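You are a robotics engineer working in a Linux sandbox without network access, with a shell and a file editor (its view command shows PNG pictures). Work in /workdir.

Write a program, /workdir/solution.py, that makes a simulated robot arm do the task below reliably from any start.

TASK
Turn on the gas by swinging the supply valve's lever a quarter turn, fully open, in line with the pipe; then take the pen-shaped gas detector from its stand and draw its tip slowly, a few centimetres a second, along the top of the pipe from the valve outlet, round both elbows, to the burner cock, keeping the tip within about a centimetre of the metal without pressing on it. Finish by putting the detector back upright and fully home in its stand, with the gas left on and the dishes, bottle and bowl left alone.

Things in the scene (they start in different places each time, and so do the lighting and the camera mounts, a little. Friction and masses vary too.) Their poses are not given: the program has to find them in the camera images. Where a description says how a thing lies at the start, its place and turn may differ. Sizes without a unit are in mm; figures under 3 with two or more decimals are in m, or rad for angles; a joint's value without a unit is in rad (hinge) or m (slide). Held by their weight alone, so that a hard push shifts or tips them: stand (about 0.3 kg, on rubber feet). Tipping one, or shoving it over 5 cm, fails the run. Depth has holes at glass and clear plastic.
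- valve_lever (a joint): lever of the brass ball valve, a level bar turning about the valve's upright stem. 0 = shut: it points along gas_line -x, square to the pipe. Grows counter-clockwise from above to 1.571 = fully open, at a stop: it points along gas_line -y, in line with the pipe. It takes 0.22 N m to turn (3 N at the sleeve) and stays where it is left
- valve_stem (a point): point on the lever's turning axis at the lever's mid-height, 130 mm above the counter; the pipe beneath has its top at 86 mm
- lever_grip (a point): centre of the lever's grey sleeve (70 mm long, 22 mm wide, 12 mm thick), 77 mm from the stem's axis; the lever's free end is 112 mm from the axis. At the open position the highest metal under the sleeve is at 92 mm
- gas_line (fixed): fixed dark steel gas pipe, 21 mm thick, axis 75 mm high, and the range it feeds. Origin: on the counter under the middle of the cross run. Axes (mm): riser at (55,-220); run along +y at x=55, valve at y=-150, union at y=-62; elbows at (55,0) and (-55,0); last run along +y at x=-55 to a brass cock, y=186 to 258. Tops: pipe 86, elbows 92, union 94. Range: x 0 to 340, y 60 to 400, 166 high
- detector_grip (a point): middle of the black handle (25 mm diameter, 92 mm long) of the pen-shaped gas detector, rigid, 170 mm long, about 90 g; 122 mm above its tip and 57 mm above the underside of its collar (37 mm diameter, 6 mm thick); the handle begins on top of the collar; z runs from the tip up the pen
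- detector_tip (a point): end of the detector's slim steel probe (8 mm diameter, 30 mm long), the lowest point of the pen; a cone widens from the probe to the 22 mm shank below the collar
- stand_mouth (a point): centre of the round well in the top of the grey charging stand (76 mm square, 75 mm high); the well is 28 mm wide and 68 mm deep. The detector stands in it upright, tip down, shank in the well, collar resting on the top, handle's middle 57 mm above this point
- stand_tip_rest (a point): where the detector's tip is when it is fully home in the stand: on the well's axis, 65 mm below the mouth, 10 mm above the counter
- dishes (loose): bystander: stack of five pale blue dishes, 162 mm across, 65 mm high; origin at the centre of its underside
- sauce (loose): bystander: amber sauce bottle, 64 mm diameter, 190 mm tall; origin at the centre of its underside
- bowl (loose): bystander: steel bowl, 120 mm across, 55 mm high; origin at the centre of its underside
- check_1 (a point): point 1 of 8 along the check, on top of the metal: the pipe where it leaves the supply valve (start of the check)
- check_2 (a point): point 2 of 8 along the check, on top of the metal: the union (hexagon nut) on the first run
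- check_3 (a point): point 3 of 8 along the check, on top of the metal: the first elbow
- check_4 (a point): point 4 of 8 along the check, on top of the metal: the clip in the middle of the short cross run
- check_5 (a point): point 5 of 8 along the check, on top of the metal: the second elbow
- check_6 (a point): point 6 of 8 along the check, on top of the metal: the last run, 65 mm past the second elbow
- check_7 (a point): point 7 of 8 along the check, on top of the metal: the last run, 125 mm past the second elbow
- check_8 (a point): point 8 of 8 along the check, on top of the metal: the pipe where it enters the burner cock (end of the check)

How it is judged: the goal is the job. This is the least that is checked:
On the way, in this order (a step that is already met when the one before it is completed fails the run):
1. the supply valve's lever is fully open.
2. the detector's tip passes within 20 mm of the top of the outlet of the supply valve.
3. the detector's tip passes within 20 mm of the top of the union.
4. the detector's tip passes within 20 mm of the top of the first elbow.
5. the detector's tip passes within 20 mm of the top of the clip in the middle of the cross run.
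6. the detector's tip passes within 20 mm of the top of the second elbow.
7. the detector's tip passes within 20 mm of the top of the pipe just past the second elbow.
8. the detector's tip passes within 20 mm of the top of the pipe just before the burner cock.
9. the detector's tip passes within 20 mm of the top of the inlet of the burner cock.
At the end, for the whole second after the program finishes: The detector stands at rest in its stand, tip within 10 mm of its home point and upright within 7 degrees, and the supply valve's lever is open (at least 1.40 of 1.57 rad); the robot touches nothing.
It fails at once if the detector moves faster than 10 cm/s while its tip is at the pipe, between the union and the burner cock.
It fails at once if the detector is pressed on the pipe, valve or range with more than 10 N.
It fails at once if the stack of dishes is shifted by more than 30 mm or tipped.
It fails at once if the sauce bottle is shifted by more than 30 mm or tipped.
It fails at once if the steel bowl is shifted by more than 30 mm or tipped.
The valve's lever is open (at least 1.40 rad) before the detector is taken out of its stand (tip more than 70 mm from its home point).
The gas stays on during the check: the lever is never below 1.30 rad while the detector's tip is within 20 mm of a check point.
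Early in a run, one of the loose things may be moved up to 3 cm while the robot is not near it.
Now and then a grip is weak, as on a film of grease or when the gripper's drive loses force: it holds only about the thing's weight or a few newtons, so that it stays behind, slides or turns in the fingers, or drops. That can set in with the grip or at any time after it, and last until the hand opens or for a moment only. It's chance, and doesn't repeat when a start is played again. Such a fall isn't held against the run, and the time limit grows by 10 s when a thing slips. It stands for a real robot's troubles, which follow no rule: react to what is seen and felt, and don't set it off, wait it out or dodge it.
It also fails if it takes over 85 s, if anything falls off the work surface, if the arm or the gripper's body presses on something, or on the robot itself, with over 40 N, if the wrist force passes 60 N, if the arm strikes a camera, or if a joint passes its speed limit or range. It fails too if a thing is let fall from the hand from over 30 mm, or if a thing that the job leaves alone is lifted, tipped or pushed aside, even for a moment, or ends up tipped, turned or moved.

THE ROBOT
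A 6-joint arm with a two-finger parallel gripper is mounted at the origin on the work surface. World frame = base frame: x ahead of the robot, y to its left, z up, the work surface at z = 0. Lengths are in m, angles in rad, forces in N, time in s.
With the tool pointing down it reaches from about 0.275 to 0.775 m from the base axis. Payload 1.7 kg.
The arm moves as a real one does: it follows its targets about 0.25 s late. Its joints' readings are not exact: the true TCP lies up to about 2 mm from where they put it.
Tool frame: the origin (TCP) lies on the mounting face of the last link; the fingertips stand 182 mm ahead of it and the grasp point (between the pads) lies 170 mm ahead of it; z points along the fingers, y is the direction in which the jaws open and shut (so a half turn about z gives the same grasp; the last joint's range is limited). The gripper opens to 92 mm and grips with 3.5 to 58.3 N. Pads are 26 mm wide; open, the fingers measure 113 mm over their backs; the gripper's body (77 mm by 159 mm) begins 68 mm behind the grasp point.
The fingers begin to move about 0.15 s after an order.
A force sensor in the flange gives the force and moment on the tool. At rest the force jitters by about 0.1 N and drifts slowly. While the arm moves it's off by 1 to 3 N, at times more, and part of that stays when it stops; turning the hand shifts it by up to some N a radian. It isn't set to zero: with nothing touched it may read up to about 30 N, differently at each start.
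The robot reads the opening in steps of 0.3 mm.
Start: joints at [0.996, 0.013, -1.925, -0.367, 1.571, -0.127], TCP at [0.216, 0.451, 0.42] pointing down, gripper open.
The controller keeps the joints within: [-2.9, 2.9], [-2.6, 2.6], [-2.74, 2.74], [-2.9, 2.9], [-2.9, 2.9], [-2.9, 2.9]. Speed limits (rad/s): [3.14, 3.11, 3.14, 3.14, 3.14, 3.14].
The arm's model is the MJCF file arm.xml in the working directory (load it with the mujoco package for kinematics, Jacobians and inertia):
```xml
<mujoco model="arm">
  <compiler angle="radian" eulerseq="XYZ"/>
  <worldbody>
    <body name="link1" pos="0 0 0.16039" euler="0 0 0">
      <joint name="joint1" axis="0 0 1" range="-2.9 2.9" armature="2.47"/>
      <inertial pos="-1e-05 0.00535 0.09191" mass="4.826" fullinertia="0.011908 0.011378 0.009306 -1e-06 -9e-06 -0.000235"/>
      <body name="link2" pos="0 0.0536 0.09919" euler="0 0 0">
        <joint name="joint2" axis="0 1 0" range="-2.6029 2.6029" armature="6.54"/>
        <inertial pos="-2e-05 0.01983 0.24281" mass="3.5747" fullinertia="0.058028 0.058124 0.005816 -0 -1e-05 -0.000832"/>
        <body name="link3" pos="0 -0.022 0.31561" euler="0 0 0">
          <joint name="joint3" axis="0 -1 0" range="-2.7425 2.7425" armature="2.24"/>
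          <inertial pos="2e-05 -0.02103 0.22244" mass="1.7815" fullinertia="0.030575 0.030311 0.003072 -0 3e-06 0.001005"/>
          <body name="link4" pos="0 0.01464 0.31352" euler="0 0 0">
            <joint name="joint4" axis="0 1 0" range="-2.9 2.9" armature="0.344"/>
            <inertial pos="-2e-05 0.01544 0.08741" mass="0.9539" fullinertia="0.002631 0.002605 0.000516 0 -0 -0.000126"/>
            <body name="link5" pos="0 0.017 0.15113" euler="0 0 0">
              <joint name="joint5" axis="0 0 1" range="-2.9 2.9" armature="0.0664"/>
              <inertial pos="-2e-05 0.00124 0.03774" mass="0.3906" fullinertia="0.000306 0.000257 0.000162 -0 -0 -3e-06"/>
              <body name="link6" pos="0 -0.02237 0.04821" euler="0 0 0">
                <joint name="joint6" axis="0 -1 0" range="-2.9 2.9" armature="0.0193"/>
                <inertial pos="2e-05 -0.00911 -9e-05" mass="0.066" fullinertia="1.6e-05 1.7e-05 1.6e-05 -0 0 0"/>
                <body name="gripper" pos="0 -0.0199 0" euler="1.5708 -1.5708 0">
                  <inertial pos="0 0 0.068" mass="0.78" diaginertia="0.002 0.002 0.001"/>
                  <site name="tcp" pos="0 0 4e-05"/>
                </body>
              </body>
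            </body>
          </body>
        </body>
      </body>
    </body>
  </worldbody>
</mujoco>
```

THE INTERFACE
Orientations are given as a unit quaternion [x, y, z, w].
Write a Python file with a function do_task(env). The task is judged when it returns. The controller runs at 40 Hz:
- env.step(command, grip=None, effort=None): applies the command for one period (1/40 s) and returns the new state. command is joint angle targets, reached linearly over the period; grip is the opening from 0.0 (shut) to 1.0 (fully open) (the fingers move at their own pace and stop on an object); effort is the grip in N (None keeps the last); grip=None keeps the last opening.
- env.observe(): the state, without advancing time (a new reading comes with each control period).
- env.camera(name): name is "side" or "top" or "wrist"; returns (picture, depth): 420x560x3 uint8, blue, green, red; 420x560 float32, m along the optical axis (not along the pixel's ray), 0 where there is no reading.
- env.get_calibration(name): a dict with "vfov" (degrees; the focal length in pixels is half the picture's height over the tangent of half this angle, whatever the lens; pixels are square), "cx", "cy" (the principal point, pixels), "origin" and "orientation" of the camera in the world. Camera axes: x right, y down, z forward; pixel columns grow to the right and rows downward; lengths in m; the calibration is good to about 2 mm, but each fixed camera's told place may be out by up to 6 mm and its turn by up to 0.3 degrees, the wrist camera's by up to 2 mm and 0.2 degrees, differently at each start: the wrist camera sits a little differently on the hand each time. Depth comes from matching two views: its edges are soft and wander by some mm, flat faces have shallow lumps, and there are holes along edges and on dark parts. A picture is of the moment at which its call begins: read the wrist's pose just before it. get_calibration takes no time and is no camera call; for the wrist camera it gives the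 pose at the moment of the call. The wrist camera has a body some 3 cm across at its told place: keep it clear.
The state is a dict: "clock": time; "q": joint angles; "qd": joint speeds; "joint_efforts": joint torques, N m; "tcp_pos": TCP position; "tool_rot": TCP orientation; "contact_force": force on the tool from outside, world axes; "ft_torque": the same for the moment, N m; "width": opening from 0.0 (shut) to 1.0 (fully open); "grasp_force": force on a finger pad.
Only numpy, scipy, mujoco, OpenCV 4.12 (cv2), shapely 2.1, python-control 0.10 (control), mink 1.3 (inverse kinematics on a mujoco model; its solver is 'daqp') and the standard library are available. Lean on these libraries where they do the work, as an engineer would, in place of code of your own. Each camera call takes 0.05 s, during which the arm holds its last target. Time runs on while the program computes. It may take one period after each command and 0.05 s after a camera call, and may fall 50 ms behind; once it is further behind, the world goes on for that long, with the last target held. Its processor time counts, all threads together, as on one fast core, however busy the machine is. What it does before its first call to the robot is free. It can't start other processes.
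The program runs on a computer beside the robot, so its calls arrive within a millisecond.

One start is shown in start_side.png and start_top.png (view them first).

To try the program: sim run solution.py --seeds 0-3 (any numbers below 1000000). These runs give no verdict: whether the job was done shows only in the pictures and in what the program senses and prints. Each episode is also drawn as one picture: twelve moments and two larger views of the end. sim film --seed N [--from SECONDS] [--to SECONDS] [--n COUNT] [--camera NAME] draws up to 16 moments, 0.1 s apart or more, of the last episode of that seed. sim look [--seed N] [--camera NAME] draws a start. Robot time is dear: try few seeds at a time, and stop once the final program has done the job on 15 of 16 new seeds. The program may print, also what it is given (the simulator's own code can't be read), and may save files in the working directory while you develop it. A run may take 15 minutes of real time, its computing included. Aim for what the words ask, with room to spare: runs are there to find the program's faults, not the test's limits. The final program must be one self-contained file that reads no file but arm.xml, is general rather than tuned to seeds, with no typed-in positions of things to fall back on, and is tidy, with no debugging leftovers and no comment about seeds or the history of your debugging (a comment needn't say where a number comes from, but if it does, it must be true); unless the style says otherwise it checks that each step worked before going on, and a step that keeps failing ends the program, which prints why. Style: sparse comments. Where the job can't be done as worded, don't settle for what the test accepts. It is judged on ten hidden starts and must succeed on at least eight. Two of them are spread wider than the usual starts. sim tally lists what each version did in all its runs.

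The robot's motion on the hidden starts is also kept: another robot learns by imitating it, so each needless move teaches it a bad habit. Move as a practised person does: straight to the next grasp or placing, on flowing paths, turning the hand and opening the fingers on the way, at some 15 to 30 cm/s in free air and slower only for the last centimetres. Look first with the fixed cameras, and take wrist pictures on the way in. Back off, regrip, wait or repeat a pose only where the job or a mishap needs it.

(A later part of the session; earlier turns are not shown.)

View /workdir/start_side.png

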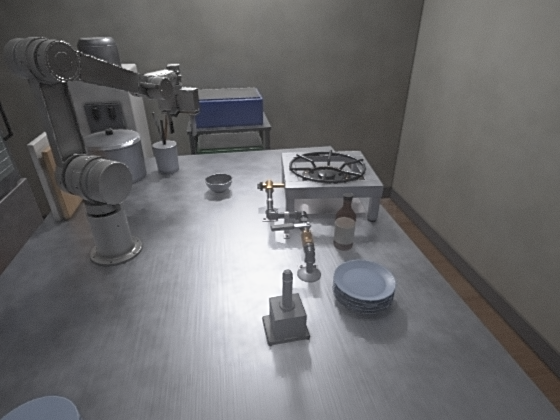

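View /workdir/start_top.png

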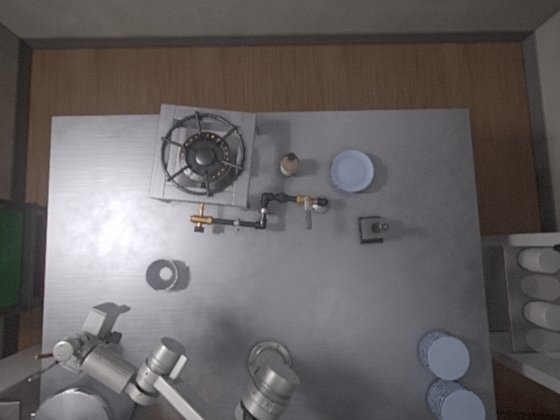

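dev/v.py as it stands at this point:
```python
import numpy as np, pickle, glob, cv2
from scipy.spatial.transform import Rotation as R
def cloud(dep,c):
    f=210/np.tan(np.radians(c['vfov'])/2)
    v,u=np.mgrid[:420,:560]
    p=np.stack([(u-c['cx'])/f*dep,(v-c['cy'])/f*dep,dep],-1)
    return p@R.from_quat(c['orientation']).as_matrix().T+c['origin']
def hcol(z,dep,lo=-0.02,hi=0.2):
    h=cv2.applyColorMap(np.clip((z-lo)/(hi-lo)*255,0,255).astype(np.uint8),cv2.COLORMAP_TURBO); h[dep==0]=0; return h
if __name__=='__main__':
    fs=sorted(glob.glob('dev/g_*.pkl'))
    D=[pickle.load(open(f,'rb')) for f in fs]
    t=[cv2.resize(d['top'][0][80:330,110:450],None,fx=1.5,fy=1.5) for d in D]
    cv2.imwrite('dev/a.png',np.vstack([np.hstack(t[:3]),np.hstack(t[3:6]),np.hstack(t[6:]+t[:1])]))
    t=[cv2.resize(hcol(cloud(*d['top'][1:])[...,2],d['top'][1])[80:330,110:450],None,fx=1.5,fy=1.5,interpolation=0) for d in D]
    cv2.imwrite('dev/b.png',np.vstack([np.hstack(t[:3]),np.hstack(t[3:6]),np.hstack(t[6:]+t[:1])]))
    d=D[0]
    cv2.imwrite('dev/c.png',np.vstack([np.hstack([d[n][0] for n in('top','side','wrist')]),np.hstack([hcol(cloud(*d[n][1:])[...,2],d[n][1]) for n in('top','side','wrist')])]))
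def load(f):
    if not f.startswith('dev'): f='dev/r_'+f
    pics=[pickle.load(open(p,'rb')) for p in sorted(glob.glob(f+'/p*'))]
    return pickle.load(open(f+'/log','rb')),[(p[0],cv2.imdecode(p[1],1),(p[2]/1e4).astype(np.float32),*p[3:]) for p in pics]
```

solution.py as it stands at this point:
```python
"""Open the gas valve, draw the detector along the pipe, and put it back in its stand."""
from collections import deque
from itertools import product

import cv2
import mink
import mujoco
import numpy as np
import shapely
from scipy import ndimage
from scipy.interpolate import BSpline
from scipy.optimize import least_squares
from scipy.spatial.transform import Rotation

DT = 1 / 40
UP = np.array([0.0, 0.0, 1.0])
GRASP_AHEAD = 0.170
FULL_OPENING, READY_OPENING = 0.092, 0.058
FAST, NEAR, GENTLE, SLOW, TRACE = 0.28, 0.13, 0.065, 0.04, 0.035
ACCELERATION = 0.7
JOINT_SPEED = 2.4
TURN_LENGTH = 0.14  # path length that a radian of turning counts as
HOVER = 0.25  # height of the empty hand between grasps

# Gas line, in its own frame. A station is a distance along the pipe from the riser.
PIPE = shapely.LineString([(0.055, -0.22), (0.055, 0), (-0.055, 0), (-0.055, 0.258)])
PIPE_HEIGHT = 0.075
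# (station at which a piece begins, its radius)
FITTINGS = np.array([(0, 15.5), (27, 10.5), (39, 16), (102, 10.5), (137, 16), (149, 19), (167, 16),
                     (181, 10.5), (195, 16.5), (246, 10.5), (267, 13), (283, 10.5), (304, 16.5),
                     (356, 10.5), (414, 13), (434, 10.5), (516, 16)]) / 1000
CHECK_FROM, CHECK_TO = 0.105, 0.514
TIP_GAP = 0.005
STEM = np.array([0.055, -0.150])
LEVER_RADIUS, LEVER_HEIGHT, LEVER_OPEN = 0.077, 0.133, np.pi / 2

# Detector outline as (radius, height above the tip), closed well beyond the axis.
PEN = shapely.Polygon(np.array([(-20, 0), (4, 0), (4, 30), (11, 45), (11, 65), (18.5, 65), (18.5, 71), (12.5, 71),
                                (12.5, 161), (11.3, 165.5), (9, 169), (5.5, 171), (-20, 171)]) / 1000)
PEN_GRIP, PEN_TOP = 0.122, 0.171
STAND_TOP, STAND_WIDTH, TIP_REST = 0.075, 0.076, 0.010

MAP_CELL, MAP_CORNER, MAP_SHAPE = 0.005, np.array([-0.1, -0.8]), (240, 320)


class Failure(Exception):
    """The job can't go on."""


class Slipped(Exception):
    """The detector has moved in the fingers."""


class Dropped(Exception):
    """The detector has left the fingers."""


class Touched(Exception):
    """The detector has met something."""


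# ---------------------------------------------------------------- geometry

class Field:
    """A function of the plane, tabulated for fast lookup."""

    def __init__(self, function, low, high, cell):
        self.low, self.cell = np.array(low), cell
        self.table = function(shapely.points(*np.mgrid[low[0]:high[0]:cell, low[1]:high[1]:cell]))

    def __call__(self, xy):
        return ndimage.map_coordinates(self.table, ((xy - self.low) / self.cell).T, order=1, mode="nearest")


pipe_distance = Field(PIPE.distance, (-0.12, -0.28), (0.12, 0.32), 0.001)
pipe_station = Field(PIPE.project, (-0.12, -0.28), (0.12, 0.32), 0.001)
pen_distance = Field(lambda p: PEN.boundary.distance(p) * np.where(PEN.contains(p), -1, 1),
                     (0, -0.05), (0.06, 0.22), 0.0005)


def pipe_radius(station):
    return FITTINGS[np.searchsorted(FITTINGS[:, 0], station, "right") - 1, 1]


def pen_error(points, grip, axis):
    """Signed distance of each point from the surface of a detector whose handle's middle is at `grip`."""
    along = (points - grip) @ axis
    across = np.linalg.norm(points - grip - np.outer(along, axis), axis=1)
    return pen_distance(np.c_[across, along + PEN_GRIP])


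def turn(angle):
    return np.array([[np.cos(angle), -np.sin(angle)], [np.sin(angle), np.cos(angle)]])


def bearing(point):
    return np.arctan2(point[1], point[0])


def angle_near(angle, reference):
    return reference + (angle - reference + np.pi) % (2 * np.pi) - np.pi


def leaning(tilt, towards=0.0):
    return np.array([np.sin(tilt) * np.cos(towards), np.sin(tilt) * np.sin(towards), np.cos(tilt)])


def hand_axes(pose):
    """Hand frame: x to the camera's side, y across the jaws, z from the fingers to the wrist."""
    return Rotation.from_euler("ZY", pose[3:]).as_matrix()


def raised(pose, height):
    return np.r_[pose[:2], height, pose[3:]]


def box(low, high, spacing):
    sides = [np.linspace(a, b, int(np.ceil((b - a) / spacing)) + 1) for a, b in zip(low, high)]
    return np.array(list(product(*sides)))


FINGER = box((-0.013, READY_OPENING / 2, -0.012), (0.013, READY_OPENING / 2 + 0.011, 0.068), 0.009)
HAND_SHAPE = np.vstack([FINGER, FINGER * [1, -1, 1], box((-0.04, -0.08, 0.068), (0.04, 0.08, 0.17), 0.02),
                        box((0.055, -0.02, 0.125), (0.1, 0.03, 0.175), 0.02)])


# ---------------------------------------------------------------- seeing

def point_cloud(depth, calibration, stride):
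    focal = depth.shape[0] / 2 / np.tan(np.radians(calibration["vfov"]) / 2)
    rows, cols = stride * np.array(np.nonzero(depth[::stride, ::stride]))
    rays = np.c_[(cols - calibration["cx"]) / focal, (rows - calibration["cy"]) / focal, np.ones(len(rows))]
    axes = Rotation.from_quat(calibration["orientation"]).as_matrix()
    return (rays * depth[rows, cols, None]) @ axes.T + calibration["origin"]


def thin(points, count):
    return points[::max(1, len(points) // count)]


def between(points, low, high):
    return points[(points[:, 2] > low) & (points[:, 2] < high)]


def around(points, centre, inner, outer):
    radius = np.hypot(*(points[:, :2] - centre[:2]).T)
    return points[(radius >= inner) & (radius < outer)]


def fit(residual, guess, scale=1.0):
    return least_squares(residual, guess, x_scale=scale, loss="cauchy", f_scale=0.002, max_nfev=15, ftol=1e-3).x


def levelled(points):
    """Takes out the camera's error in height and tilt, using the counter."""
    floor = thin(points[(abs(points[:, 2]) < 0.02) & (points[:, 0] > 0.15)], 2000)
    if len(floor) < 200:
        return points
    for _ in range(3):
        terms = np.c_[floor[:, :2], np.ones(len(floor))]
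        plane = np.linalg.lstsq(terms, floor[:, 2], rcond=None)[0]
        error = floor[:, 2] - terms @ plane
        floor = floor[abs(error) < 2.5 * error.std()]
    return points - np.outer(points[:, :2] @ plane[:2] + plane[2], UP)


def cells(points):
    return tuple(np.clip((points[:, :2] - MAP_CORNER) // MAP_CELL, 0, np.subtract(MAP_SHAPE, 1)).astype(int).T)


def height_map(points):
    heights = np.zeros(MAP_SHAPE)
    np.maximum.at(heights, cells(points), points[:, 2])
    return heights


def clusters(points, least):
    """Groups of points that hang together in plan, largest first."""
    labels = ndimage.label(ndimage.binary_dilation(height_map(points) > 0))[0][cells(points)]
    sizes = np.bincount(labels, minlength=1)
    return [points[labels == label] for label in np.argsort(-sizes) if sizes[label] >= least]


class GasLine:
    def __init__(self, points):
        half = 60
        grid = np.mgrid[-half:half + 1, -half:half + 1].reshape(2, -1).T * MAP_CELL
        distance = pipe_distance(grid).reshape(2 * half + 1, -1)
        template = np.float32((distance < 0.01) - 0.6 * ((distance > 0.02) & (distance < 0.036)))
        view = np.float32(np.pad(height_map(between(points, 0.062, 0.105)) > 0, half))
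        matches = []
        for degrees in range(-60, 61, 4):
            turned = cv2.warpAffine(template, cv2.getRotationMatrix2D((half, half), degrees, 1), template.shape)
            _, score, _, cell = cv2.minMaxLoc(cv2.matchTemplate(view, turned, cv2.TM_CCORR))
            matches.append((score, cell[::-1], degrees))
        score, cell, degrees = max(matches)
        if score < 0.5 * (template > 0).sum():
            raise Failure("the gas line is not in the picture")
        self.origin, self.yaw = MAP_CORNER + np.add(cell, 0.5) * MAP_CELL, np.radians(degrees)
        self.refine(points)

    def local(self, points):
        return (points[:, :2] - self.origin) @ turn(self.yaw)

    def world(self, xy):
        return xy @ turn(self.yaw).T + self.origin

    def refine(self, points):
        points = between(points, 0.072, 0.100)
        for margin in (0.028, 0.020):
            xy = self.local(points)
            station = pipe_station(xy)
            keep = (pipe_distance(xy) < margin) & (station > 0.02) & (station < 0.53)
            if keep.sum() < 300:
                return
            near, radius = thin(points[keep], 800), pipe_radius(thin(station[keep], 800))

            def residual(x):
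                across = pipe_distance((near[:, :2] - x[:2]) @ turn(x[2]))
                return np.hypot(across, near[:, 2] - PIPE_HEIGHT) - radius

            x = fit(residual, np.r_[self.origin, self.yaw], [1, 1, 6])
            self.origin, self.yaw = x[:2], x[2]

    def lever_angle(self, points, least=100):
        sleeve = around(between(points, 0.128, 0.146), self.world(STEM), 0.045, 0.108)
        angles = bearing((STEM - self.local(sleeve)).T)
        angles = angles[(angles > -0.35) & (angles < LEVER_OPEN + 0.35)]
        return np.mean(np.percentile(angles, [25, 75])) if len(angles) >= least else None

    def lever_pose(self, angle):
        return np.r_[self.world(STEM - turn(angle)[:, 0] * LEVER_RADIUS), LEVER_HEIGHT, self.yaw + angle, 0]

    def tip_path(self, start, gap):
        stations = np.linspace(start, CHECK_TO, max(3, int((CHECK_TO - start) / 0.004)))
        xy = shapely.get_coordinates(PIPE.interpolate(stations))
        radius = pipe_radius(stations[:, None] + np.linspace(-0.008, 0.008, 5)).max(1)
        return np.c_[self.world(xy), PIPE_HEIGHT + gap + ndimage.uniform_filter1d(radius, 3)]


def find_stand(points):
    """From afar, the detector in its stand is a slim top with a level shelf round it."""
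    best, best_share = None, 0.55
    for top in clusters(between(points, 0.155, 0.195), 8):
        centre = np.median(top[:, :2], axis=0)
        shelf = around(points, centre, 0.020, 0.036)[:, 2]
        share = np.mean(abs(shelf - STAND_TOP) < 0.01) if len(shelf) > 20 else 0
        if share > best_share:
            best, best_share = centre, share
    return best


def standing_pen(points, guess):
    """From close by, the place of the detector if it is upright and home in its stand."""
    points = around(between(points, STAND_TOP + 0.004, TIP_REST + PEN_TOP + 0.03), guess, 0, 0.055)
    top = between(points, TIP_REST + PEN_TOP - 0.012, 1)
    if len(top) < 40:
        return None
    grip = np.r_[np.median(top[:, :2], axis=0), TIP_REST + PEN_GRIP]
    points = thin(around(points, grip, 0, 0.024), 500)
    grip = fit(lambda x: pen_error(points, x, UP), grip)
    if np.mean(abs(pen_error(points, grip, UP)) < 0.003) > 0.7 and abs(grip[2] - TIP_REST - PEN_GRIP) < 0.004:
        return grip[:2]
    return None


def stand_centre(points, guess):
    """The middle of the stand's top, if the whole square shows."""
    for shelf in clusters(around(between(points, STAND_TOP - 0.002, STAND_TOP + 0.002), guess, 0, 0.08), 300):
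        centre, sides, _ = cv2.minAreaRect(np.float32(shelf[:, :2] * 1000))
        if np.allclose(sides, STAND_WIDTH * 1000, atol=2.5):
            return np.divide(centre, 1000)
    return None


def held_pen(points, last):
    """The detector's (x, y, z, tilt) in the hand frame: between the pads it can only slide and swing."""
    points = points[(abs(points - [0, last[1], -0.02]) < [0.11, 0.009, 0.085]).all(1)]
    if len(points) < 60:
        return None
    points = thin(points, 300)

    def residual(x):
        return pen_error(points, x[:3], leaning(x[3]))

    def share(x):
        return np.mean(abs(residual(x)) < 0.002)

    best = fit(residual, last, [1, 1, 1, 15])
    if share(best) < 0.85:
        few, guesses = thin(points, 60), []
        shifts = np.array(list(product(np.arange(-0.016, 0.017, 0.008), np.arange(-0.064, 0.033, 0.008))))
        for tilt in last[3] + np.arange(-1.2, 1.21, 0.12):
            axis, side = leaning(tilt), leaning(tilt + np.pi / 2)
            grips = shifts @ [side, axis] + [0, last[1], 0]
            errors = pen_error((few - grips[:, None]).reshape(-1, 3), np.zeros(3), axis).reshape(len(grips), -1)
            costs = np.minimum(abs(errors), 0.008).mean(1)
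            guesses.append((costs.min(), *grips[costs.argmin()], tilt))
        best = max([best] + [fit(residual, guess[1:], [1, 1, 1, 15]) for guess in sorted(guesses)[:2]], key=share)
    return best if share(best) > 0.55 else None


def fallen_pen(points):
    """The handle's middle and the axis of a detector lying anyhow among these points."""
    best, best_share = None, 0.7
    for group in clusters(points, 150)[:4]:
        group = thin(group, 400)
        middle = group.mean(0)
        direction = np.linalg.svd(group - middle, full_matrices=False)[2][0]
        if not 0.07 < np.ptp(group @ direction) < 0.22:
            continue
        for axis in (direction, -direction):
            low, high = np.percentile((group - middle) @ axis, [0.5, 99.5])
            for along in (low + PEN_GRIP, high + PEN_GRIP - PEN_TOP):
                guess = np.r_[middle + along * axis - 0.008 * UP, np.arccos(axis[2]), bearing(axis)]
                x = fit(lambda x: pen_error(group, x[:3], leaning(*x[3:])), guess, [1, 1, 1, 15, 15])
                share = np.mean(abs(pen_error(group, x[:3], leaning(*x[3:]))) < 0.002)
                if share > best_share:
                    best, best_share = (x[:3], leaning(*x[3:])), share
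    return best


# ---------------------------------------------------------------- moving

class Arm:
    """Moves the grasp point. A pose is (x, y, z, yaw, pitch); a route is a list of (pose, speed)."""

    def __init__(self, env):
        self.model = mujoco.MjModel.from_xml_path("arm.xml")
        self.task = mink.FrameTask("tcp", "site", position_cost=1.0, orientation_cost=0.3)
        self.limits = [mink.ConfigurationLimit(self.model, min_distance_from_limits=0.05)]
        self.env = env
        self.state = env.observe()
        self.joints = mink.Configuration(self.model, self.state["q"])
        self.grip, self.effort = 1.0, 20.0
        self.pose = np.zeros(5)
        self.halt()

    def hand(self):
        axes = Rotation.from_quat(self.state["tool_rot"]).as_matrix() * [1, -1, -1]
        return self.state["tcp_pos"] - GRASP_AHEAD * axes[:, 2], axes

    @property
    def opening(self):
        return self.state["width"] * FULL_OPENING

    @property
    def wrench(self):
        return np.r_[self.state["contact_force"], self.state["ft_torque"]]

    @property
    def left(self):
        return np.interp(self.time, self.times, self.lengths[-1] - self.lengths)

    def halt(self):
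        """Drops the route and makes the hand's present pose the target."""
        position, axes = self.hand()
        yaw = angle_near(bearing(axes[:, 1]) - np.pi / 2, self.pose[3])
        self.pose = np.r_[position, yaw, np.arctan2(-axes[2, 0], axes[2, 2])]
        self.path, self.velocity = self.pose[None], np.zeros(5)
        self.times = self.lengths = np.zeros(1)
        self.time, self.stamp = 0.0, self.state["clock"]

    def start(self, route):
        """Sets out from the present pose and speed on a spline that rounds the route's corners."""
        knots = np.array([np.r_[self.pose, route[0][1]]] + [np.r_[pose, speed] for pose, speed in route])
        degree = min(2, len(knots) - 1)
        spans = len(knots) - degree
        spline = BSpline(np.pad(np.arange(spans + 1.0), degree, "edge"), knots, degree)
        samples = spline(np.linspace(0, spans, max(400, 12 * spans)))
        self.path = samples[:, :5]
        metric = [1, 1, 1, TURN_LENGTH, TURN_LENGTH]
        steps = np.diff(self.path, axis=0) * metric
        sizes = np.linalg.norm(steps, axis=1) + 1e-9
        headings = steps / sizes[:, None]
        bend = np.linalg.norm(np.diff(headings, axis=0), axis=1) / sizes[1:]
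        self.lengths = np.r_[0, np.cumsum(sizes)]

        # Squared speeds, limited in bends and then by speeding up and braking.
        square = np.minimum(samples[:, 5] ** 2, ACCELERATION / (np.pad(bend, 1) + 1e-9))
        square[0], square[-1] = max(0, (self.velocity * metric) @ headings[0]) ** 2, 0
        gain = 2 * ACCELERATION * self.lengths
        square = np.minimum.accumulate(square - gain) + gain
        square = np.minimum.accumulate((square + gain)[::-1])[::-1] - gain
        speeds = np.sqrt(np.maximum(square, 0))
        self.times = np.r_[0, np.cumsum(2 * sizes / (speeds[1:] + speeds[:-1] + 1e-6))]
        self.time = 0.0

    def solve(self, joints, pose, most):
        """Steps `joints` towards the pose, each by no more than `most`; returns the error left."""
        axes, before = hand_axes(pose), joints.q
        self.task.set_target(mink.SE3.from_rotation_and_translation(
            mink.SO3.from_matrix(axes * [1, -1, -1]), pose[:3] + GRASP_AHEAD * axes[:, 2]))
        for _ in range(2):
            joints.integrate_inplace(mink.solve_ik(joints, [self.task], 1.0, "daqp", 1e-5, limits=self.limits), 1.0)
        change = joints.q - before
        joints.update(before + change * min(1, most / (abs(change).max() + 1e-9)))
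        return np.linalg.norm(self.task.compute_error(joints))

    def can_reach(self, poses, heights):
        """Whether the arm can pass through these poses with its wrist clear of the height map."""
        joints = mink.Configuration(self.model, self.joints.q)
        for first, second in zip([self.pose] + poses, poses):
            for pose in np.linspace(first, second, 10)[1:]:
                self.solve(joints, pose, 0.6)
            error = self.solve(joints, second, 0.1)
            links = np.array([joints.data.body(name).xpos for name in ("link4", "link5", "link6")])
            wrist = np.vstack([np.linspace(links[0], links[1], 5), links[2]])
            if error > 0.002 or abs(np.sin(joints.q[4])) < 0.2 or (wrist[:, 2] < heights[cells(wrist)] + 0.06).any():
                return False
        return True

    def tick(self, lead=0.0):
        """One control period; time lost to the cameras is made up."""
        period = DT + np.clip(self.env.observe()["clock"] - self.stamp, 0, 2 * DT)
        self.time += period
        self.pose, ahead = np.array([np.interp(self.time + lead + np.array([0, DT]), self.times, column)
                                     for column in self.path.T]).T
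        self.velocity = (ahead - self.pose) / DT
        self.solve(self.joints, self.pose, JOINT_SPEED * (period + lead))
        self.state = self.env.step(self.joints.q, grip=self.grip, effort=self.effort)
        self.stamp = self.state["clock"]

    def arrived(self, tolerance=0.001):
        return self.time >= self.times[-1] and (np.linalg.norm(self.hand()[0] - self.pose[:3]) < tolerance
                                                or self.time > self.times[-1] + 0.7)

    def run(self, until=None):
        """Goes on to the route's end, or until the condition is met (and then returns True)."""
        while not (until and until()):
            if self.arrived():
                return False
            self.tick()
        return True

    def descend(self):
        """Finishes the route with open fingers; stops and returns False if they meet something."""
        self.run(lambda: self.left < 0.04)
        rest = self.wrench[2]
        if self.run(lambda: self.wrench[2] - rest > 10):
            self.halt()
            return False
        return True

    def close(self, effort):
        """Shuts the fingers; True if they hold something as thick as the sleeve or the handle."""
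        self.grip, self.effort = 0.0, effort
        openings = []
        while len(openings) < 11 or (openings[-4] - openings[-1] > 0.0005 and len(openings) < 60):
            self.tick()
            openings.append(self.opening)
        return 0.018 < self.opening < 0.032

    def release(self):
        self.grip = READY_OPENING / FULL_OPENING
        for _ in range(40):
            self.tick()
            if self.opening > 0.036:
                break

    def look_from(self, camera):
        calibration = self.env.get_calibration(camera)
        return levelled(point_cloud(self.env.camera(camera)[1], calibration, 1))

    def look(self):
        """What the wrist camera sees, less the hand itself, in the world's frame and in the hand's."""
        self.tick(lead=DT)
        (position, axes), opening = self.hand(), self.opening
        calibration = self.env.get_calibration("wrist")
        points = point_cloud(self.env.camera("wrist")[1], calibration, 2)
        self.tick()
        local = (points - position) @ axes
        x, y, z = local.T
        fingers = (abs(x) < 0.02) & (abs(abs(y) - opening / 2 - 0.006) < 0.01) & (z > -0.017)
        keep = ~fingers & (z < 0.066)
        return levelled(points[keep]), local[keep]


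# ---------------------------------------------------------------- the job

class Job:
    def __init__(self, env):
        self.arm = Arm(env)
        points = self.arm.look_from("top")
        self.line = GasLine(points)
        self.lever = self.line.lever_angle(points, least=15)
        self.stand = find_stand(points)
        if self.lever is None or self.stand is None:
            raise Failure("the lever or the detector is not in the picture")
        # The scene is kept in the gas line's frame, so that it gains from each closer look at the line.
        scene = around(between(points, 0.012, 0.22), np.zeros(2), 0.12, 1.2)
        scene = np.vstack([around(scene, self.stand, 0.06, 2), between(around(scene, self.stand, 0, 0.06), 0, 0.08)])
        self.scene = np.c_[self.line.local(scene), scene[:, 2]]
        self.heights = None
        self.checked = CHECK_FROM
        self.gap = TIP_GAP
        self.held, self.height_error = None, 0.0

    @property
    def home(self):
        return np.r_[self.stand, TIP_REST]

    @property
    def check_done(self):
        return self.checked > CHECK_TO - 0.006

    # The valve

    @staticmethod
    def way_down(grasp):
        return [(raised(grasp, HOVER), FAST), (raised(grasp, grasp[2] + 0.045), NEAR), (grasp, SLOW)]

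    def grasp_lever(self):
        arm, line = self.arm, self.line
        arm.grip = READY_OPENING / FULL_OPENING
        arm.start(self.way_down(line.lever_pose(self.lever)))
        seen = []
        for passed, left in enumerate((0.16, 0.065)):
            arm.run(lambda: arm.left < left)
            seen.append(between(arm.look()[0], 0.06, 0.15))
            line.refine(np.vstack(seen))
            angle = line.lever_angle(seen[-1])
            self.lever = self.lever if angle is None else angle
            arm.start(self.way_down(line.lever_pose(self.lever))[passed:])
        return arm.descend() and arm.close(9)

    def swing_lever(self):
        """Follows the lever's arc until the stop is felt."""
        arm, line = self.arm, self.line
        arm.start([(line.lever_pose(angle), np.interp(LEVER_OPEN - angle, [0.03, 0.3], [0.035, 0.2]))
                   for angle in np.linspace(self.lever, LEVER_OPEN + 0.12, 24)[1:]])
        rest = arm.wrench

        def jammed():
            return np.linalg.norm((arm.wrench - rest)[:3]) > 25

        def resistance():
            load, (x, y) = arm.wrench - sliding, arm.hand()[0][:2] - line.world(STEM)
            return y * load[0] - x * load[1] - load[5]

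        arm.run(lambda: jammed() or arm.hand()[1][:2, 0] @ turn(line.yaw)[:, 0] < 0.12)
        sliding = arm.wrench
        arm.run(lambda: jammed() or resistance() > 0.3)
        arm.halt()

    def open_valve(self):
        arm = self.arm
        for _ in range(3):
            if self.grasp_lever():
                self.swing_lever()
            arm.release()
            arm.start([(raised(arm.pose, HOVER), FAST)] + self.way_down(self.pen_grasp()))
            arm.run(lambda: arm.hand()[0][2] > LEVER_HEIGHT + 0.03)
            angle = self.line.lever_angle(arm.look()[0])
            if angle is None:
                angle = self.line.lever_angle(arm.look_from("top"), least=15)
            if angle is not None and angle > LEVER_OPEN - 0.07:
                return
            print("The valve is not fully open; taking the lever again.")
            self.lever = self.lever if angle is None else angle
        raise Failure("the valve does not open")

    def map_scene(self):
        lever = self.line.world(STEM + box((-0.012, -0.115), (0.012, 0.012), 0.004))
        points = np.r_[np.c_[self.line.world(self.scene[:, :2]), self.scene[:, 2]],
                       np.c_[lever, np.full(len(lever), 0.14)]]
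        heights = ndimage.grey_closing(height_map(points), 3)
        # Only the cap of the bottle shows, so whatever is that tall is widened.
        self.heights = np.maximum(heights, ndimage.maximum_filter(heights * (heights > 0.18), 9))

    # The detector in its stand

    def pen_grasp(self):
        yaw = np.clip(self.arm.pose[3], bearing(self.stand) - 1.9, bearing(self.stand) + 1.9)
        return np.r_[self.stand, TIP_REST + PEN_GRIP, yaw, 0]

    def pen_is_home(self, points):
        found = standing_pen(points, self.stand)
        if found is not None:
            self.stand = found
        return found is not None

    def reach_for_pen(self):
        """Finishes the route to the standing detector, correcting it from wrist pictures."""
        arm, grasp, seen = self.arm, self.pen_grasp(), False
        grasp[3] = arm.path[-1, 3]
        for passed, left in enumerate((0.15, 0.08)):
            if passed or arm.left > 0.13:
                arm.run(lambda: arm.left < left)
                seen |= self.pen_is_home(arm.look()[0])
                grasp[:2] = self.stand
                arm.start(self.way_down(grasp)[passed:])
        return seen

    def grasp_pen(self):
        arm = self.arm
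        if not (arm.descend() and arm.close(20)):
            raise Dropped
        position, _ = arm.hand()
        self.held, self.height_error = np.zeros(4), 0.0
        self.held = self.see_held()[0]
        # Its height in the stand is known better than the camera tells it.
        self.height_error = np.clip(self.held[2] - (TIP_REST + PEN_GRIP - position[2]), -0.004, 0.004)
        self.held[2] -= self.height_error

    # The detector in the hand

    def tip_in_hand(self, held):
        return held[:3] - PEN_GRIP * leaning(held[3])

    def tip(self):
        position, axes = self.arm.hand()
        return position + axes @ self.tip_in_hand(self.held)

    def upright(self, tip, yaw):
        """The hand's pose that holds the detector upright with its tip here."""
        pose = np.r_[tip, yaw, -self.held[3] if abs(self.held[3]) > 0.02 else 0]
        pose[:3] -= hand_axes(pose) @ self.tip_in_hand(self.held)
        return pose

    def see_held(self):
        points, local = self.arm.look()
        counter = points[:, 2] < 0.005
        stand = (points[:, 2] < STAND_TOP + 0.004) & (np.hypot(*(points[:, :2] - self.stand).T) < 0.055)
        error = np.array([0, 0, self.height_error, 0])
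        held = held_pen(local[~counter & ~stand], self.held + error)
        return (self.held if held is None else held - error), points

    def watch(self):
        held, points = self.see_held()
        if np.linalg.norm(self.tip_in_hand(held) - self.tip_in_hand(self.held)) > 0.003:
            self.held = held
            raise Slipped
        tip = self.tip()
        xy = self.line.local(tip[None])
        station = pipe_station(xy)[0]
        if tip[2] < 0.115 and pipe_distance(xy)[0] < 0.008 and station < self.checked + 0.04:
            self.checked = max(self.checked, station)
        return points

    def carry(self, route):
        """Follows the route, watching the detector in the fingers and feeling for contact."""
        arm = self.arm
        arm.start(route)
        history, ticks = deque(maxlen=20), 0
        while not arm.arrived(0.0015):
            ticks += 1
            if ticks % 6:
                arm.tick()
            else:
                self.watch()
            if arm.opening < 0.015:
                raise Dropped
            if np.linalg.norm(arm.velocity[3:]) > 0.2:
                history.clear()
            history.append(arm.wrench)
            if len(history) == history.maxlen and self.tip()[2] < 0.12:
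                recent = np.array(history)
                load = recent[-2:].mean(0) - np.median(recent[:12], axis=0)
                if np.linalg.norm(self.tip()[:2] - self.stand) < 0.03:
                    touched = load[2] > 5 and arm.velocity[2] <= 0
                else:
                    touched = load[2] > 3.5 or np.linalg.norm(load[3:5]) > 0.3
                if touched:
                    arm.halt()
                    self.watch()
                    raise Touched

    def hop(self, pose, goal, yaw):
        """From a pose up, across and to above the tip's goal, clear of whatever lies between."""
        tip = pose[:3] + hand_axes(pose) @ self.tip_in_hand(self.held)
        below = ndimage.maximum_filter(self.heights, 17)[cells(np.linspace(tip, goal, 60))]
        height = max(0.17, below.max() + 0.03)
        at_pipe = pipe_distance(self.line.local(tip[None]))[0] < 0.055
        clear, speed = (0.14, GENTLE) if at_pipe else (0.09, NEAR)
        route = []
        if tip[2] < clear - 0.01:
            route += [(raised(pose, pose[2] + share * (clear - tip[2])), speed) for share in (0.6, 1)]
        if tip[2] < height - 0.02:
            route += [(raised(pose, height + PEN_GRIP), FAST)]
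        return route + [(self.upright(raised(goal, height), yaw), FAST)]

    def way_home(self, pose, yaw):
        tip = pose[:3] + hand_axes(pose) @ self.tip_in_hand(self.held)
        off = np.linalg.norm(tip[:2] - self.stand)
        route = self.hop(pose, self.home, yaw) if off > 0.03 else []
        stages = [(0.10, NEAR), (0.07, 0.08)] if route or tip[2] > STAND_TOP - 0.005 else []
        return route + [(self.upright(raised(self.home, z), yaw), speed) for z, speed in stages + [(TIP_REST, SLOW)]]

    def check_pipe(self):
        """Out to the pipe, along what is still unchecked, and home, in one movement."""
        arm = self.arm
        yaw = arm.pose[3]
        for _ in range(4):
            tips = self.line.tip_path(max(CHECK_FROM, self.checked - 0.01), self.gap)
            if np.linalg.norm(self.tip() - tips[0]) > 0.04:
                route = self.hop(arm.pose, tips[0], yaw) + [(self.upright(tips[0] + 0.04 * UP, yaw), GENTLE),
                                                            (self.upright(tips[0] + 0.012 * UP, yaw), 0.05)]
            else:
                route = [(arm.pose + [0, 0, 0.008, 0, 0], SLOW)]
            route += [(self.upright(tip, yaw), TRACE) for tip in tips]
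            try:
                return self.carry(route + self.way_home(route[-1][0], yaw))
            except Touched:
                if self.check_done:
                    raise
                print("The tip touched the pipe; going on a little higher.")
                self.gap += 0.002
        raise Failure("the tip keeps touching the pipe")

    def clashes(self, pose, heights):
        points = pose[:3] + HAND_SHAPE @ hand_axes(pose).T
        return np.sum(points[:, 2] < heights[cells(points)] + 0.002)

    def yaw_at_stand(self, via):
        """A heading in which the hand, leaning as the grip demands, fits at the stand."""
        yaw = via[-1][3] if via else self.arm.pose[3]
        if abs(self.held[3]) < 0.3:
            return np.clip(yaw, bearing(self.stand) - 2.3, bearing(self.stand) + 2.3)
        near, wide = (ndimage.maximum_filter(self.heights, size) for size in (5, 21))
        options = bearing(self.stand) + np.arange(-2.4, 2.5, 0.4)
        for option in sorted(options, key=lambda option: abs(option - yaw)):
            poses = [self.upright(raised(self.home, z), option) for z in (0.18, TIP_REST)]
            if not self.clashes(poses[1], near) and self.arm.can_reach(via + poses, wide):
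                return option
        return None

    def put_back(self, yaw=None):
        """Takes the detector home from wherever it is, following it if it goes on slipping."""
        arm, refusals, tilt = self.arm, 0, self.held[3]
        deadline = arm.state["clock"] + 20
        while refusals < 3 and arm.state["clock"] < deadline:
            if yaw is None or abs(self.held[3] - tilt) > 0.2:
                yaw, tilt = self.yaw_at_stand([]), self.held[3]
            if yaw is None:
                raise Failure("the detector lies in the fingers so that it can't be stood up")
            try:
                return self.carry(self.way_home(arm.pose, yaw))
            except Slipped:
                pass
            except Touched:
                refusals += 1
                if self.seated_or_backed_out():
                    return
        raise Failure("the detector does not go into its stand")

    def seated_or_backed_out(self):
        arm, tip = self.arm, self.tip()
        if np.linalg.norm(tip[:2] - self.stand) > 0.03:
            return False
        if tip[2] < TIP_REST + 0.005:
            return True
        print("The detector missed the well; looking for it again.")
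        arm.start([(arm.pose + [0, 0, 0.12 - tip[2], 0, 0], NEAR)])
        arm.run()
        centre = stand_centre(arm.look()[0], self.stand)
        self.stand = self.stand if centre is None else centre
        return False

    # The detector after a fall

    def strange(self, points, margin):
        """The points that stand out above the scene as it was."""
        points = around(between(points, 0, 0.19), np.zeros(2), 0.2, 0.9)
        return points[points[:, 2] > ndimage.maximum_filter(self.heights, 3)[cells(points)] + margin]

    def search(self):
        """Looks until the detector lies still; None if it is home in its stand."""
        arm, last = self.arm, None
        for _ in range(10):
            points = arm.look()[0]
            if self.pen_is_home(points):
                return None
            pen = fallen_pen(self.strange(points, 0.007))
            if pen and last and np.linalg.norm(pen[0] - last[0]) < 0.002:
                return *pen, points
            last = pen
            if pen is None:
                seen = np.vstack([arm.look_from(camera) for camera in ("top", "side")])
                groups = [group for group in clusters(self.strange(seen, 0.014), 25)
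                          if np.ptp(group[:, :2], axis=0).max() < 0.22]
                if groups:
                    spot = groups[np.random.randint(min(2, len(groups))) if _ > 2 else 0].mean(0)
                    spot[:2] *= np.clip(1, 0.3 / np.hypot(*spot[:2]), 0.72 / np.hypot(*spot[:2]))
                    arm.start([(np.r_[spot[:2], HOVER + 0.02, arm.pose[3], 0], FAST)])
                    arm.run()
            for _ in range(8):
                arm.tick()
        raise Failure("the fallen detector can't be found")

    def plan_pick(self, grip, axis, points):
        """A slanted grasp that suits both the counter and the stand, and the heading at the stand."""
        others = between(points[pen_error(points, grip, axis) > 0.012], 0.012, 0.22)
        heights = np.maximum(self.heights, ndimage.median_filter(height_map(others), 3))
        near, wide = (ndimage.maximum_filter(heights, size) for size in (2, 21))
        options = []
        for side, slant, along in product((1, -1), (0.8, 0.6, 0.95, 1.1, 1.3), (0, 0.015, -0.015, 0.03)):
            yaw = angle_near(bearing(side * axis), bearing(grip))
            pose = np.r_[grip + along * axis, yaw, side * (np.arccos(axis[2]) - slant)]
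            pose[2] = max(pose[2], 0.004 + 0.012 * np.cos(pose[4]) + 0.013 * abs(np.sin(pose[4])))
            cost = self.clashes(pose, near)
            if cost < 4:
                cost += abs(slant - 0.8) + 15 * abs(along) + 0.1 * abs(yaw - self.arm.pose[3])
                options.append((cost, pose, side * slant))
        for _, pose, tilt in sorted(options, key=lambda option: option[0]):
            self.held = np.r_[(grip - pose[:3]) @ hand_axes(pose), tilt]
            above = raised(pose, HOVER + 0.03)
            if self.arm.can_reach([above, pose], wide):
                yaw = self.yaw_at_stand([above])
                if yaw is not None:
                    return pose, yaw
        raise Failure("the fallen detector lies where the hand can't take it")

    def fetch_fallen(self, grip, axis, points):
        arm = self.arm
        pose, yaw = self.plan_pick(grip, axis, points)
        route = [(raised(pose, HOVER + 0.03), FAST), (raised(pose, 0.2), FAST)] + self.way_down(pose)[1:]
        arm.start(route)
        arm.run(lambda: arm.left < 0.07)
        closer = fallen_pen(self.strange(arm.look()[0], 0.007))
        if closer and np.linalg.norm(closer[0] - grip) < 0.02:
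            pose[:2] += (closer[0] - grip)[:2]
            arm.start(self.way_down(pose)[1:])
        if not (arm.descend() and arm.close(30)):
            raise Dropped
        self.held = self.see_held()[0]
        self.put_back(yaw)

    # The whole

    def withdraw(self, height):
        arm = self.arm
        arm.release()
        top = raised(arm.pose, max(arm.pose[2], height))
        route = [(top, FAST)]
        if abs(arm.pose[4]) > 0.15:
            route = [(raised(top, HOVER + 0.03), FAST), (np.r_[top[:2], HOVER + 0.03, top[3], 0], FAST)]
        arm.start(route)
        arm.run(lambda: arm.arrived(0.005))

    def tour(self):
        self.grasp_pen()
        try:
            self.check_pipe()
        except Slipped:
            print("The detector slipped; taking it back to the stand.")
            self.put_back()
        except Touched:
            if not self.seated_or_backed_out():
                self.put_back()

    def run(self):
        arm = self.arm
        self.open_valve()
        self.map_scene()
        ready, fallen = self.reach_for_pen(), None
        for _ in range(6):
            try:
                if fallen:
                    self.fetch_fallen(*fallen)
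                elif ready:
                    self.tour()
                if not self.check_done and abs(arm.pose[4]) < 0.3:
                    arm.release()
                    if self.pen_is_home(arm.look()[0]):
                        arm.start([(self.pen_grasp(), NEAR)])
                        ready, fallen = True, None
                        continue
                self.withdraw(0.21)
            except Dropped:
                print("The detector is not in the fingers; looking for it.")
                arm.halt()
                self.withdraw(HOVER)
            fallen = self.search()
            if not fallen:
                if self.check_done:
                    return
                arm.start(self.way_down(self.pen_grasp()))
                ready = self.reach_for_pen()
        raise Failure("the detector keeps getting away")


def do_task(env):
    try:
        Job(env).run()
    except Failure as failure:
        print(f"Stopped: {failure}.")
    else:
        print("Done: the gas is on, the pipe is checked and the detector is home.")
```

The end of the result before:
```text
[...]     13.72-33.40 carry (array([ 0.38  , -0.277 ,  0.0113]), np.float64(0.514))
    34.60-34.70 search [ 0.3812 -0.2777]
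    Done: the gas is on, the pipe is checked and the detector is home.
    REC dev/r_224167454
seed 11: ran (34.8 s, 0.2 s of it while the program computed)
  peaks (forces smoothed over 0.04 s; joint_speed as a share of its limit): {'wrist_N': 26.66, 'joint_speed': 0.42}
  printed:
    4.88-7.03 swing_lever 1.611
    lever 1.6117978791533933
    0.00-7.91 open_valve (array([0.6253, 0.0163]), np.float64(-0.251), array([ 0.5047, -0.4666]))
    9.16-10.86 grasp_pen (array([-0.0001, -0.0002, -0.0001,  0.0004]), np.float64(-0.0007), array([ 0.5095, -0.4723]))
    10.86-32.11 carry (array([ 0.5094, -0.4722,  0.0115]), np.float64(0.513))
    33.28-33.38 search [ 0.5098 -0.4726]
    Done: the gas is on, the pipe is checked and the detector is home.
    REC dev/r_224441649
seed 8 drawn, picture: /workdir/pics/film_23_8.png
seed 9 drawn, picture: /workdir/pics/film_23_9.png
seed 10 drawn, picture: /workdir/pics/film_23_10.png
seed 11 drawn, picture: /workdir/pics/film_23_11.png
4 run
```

```bash
cd /workdir; cat > dev/t7.py <<'E'
import sys,time; sys.path[:0]=['dev','.']
from v import *
import matplotlib.pyplot as plt
def hand(s):
    a=R.from_quat(s['tool_rot']).as_matrix()*[1,-1,-1];return s['tcp_pos']-.17*a[:,2],a
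fs=sys.argv[1:]
fig,ax=plt.subplots(len(fs),3,figsize=(18,3.2*len(fs)))
import mujoco
m=mujoco.MjModel.from_xml_path('arm.xml');d=mujoco.MjData(m)
for a,f in zip(ax,fs):
    log=pickle.load(open('dev/r_'+f+'/log','rb'));log=[l for l in log if 4<l[3]['clock']<7.8]
    S=[l[3] for l in log];g=lambda k:np.array([s[k] for s in S]);t=g('clock');F=g('contact_force');M=g('ft_torque')
    A=np.array([hand(s)[1] for s in S]);P=np.array([hand(s)[0] for s in S]);Fh=np.einsum('nij,ni->nj',A,F-F[-10:].mean(0));Mz=M[:,2]-M[-10:,2].mean()
    a[0].plot(t,Fh);a[0].legend('radial tang z'.split());a[1].plot(t,Mz,t,Mz-.077*Fh[:,1],t,np.arctan2(A[:,1,0],A[:,0,0])-1);a[2].plot(t,g('width')*92-22,t,(P[:,2]-.133)*1000,t,g('grasp_force'));a[2].set_ylim(-3,15)
    [x.grid() for x in a]
plt.tight_layout();plt.savefig('dev/a.png')
E
python dev/t7.py 224493309 224448042 224167454 224441649
```

View /workdir/dev/a.png

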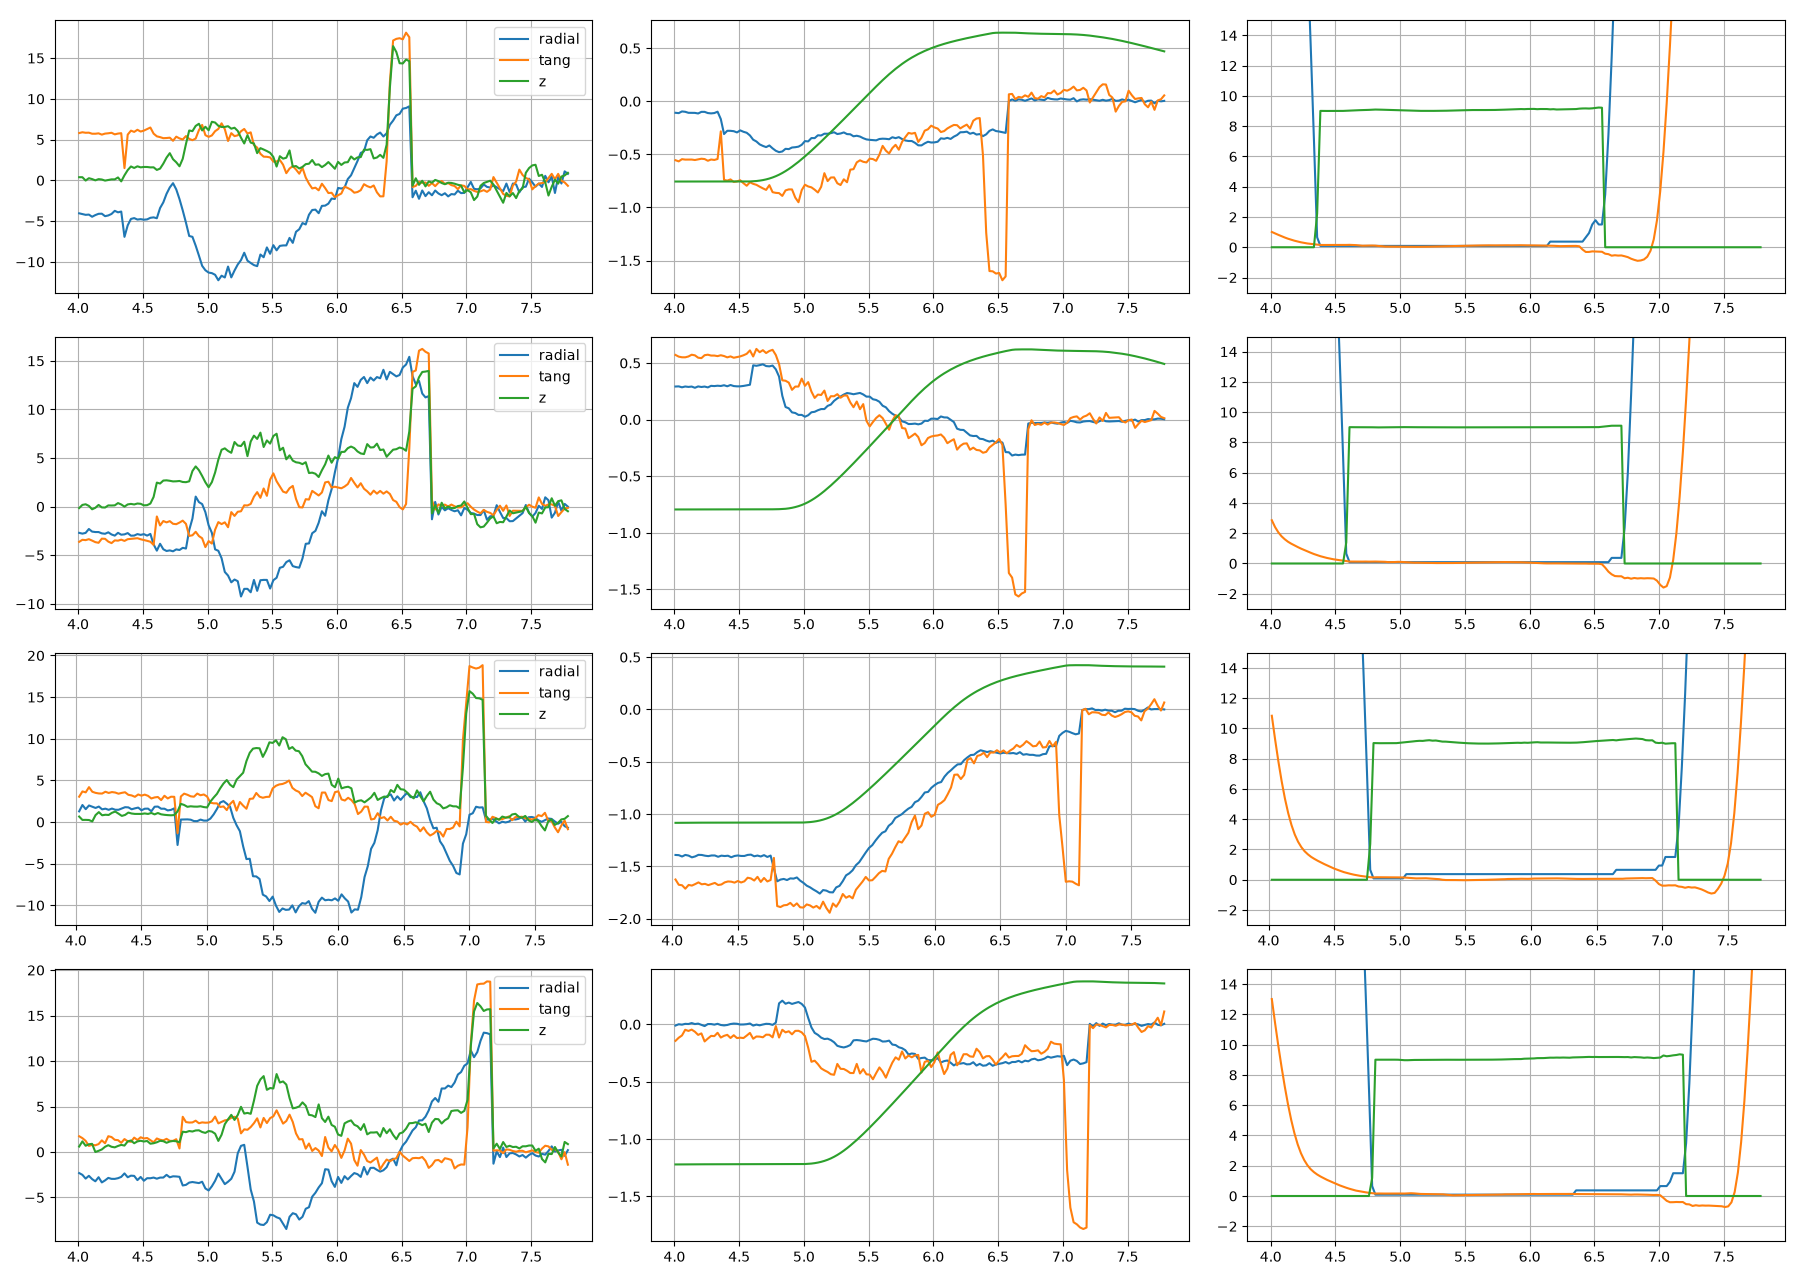

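```bash
cd /workdir; sed -i 's/arm.close(9)/arm.close(6)/; s/resistance() > 0.3)/resistance() > 0.25)/' solution.py
cat > dev/fault.py <<'E'

class _Fault:
    def __init__(s,env): s.e=env;s.t0=None;s.n=0
    def __getattr__(s,k): return getattr(s.e,k)
    def step(s,c,grip=None,effort=None):
        t=s.e.observe()['clock']
        if s.t0 is None and effort==20 and grip==0: s.t0=t
        if s.t0 and t>s.t0+AT and s.n<TICKS:
            s.n+=1;grip=WIDTH/92
            if s.n==1: print('INJECT',t)
        return s.e.step(c,grip=grip,effort=effort)
_job=do_task
def do_task(env): _job(_Fault(env))
E
cat > dev/inj.sh <<'E'
# seed at ticks width
(cat solution.py dev/dbg.py; echo "AT,TICKS,WIDTH=$2,$3,$4"; cat dev/fault.py dev/rec.py) > dev/inj_$1.py; sim run dev/inj_$1.py --seeds $1
E
bash dev/inj.sh 20 6.0 14 30; bash dev/inj.sh 21 13 14 30
```

```text
seed 20: ran (20.42 s, 0.17 s of it while the program computed)
  peaks (forces smoothed over 0.04 s; joint_speed as a share of its limit): {'wrist_N': 16.72, 'joint_speed': 0.41}
  printed:
    4.67-6.67 swing_lever 1.592
    lever 1.5812681524312402
    0.00-7.54 open_valve (array([0.567, 0.077]), np.float64(-0.065), array([ 0.3527, -0.4415]))
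    9.17-10.87 grasp_pen (array([-0.0001,  0.0003, -0.0002,  0.0003]), np.float64(0.0006), array([ 0.3502, -0.443 ]))
    INJECT 16.3917
    16.62-16.72 watch ! Slipped (array([-0.0001,  0.0008, -0.0068,  0.0148]), array([0.6173, 0.0124, 0.094 ]), np.float64(0.152))
    10.87-16.72 carry ! Slipped (array([0.6173, 0.0124, 0.094 ]), np.float64(0.152))
    The detector slipped; taking it back to the stand.
    16.84-16.94 watch ! Slipped (array([ 0.0026,  0.0023, -0.0085,  0.0882]), array([0.6124, 0.0142, 0.0939]), np.float64(0.152))
    16.72-16.94 carry ! Slipped (array([0.6124, 0.0142, 0.0939]), np.float64(0.152))
    16.94-17.17 carry ! Dropped (array([0.6117, 0.0158, 0.1007]), np.float64(0.162))
    The detector is not in the fingers; looking for it.
    18.04-19.04 search (array([0.7806, 0.1032, 0.0146]), array([-0.2007,  0.9776, -0.0633]))
    19.04-19.04 plan_pick ! Failure (None, array([ 0.0026,  0.0023, -0.0085,  0.0882]))
    Stopped: the fallen detector lies where the hand can't take it.
    REC dev/r_225072668
seed 20 drawn, picture: /workdir/pics/film_24_20.png
1 run
seed 21: ran (45.15 s, 0.23 s of it while the program computed)
  peaks (forces smoothed over 0.04 s; joint_speed as a share of its limit): {'wrist_N': 17.19, 'joint_speed': 0.42}
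  printed:
    4.78-6.71 swing_lever 1.585
    lever 1.574436832684214
    0.00-7.58 open_valve (array([0.6189, 0.0447]), np.float64(-0.228), array([ 0.4531, -0.3079]))
    8.61-10.33 grasp_pen (array([-0.0007,  0.0004, -0.0002, -0.    ]), np.float64(0.0005), array([ 0.4486, -0.3182]))
    INJECT 22.9083
    23.28-23.38 watch ! Slipped (array([-0.0003, -0.0023, -0.0084,  0.0555]), array([0.5899, 0.1515, 0.085 ]), np.float64(0.426))
    10.33-23.38 carry ! Slipped (array([0.5899, 0.1515, 0.085 ]), np.float64(0.426))
    The detector slipped; taking it back to the stand.
    23.51-23.61 watch ! Slipped (array([ 0.005 , -0.0011, -0.0088,  0.1687]), array([0.5871, 0.1496, 0.0863]), np.float64(0.426))
    23.38-23.61 carry ! Slipped (array([0.5871, 0.1496, 0.0863]), np.float64(0.426))
    23.61-28.56 carry (array([ 0.4486, -0.3183,  0.011 ]), np.float64(0.427))
    28.91-30.26 grasp_pen (array([ 0.0005,  0.0004, -0.0001,  0.0018]), np.float64(0.0006), array([ 0.4469, -0.3178]))
    30.26-42.41 carry (array([ 0.4469, -0.3177,  0.0107]), np.float64(0.513))
    43.58-43.68 search [ 0.4478 -0.3177]
    Done: the gas is on, the pipe is checked and the detector is home.
    REC dev/r_225825091
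seed 21 drawn, picture: /workdir/pics/film_25_21.png
1 run
```

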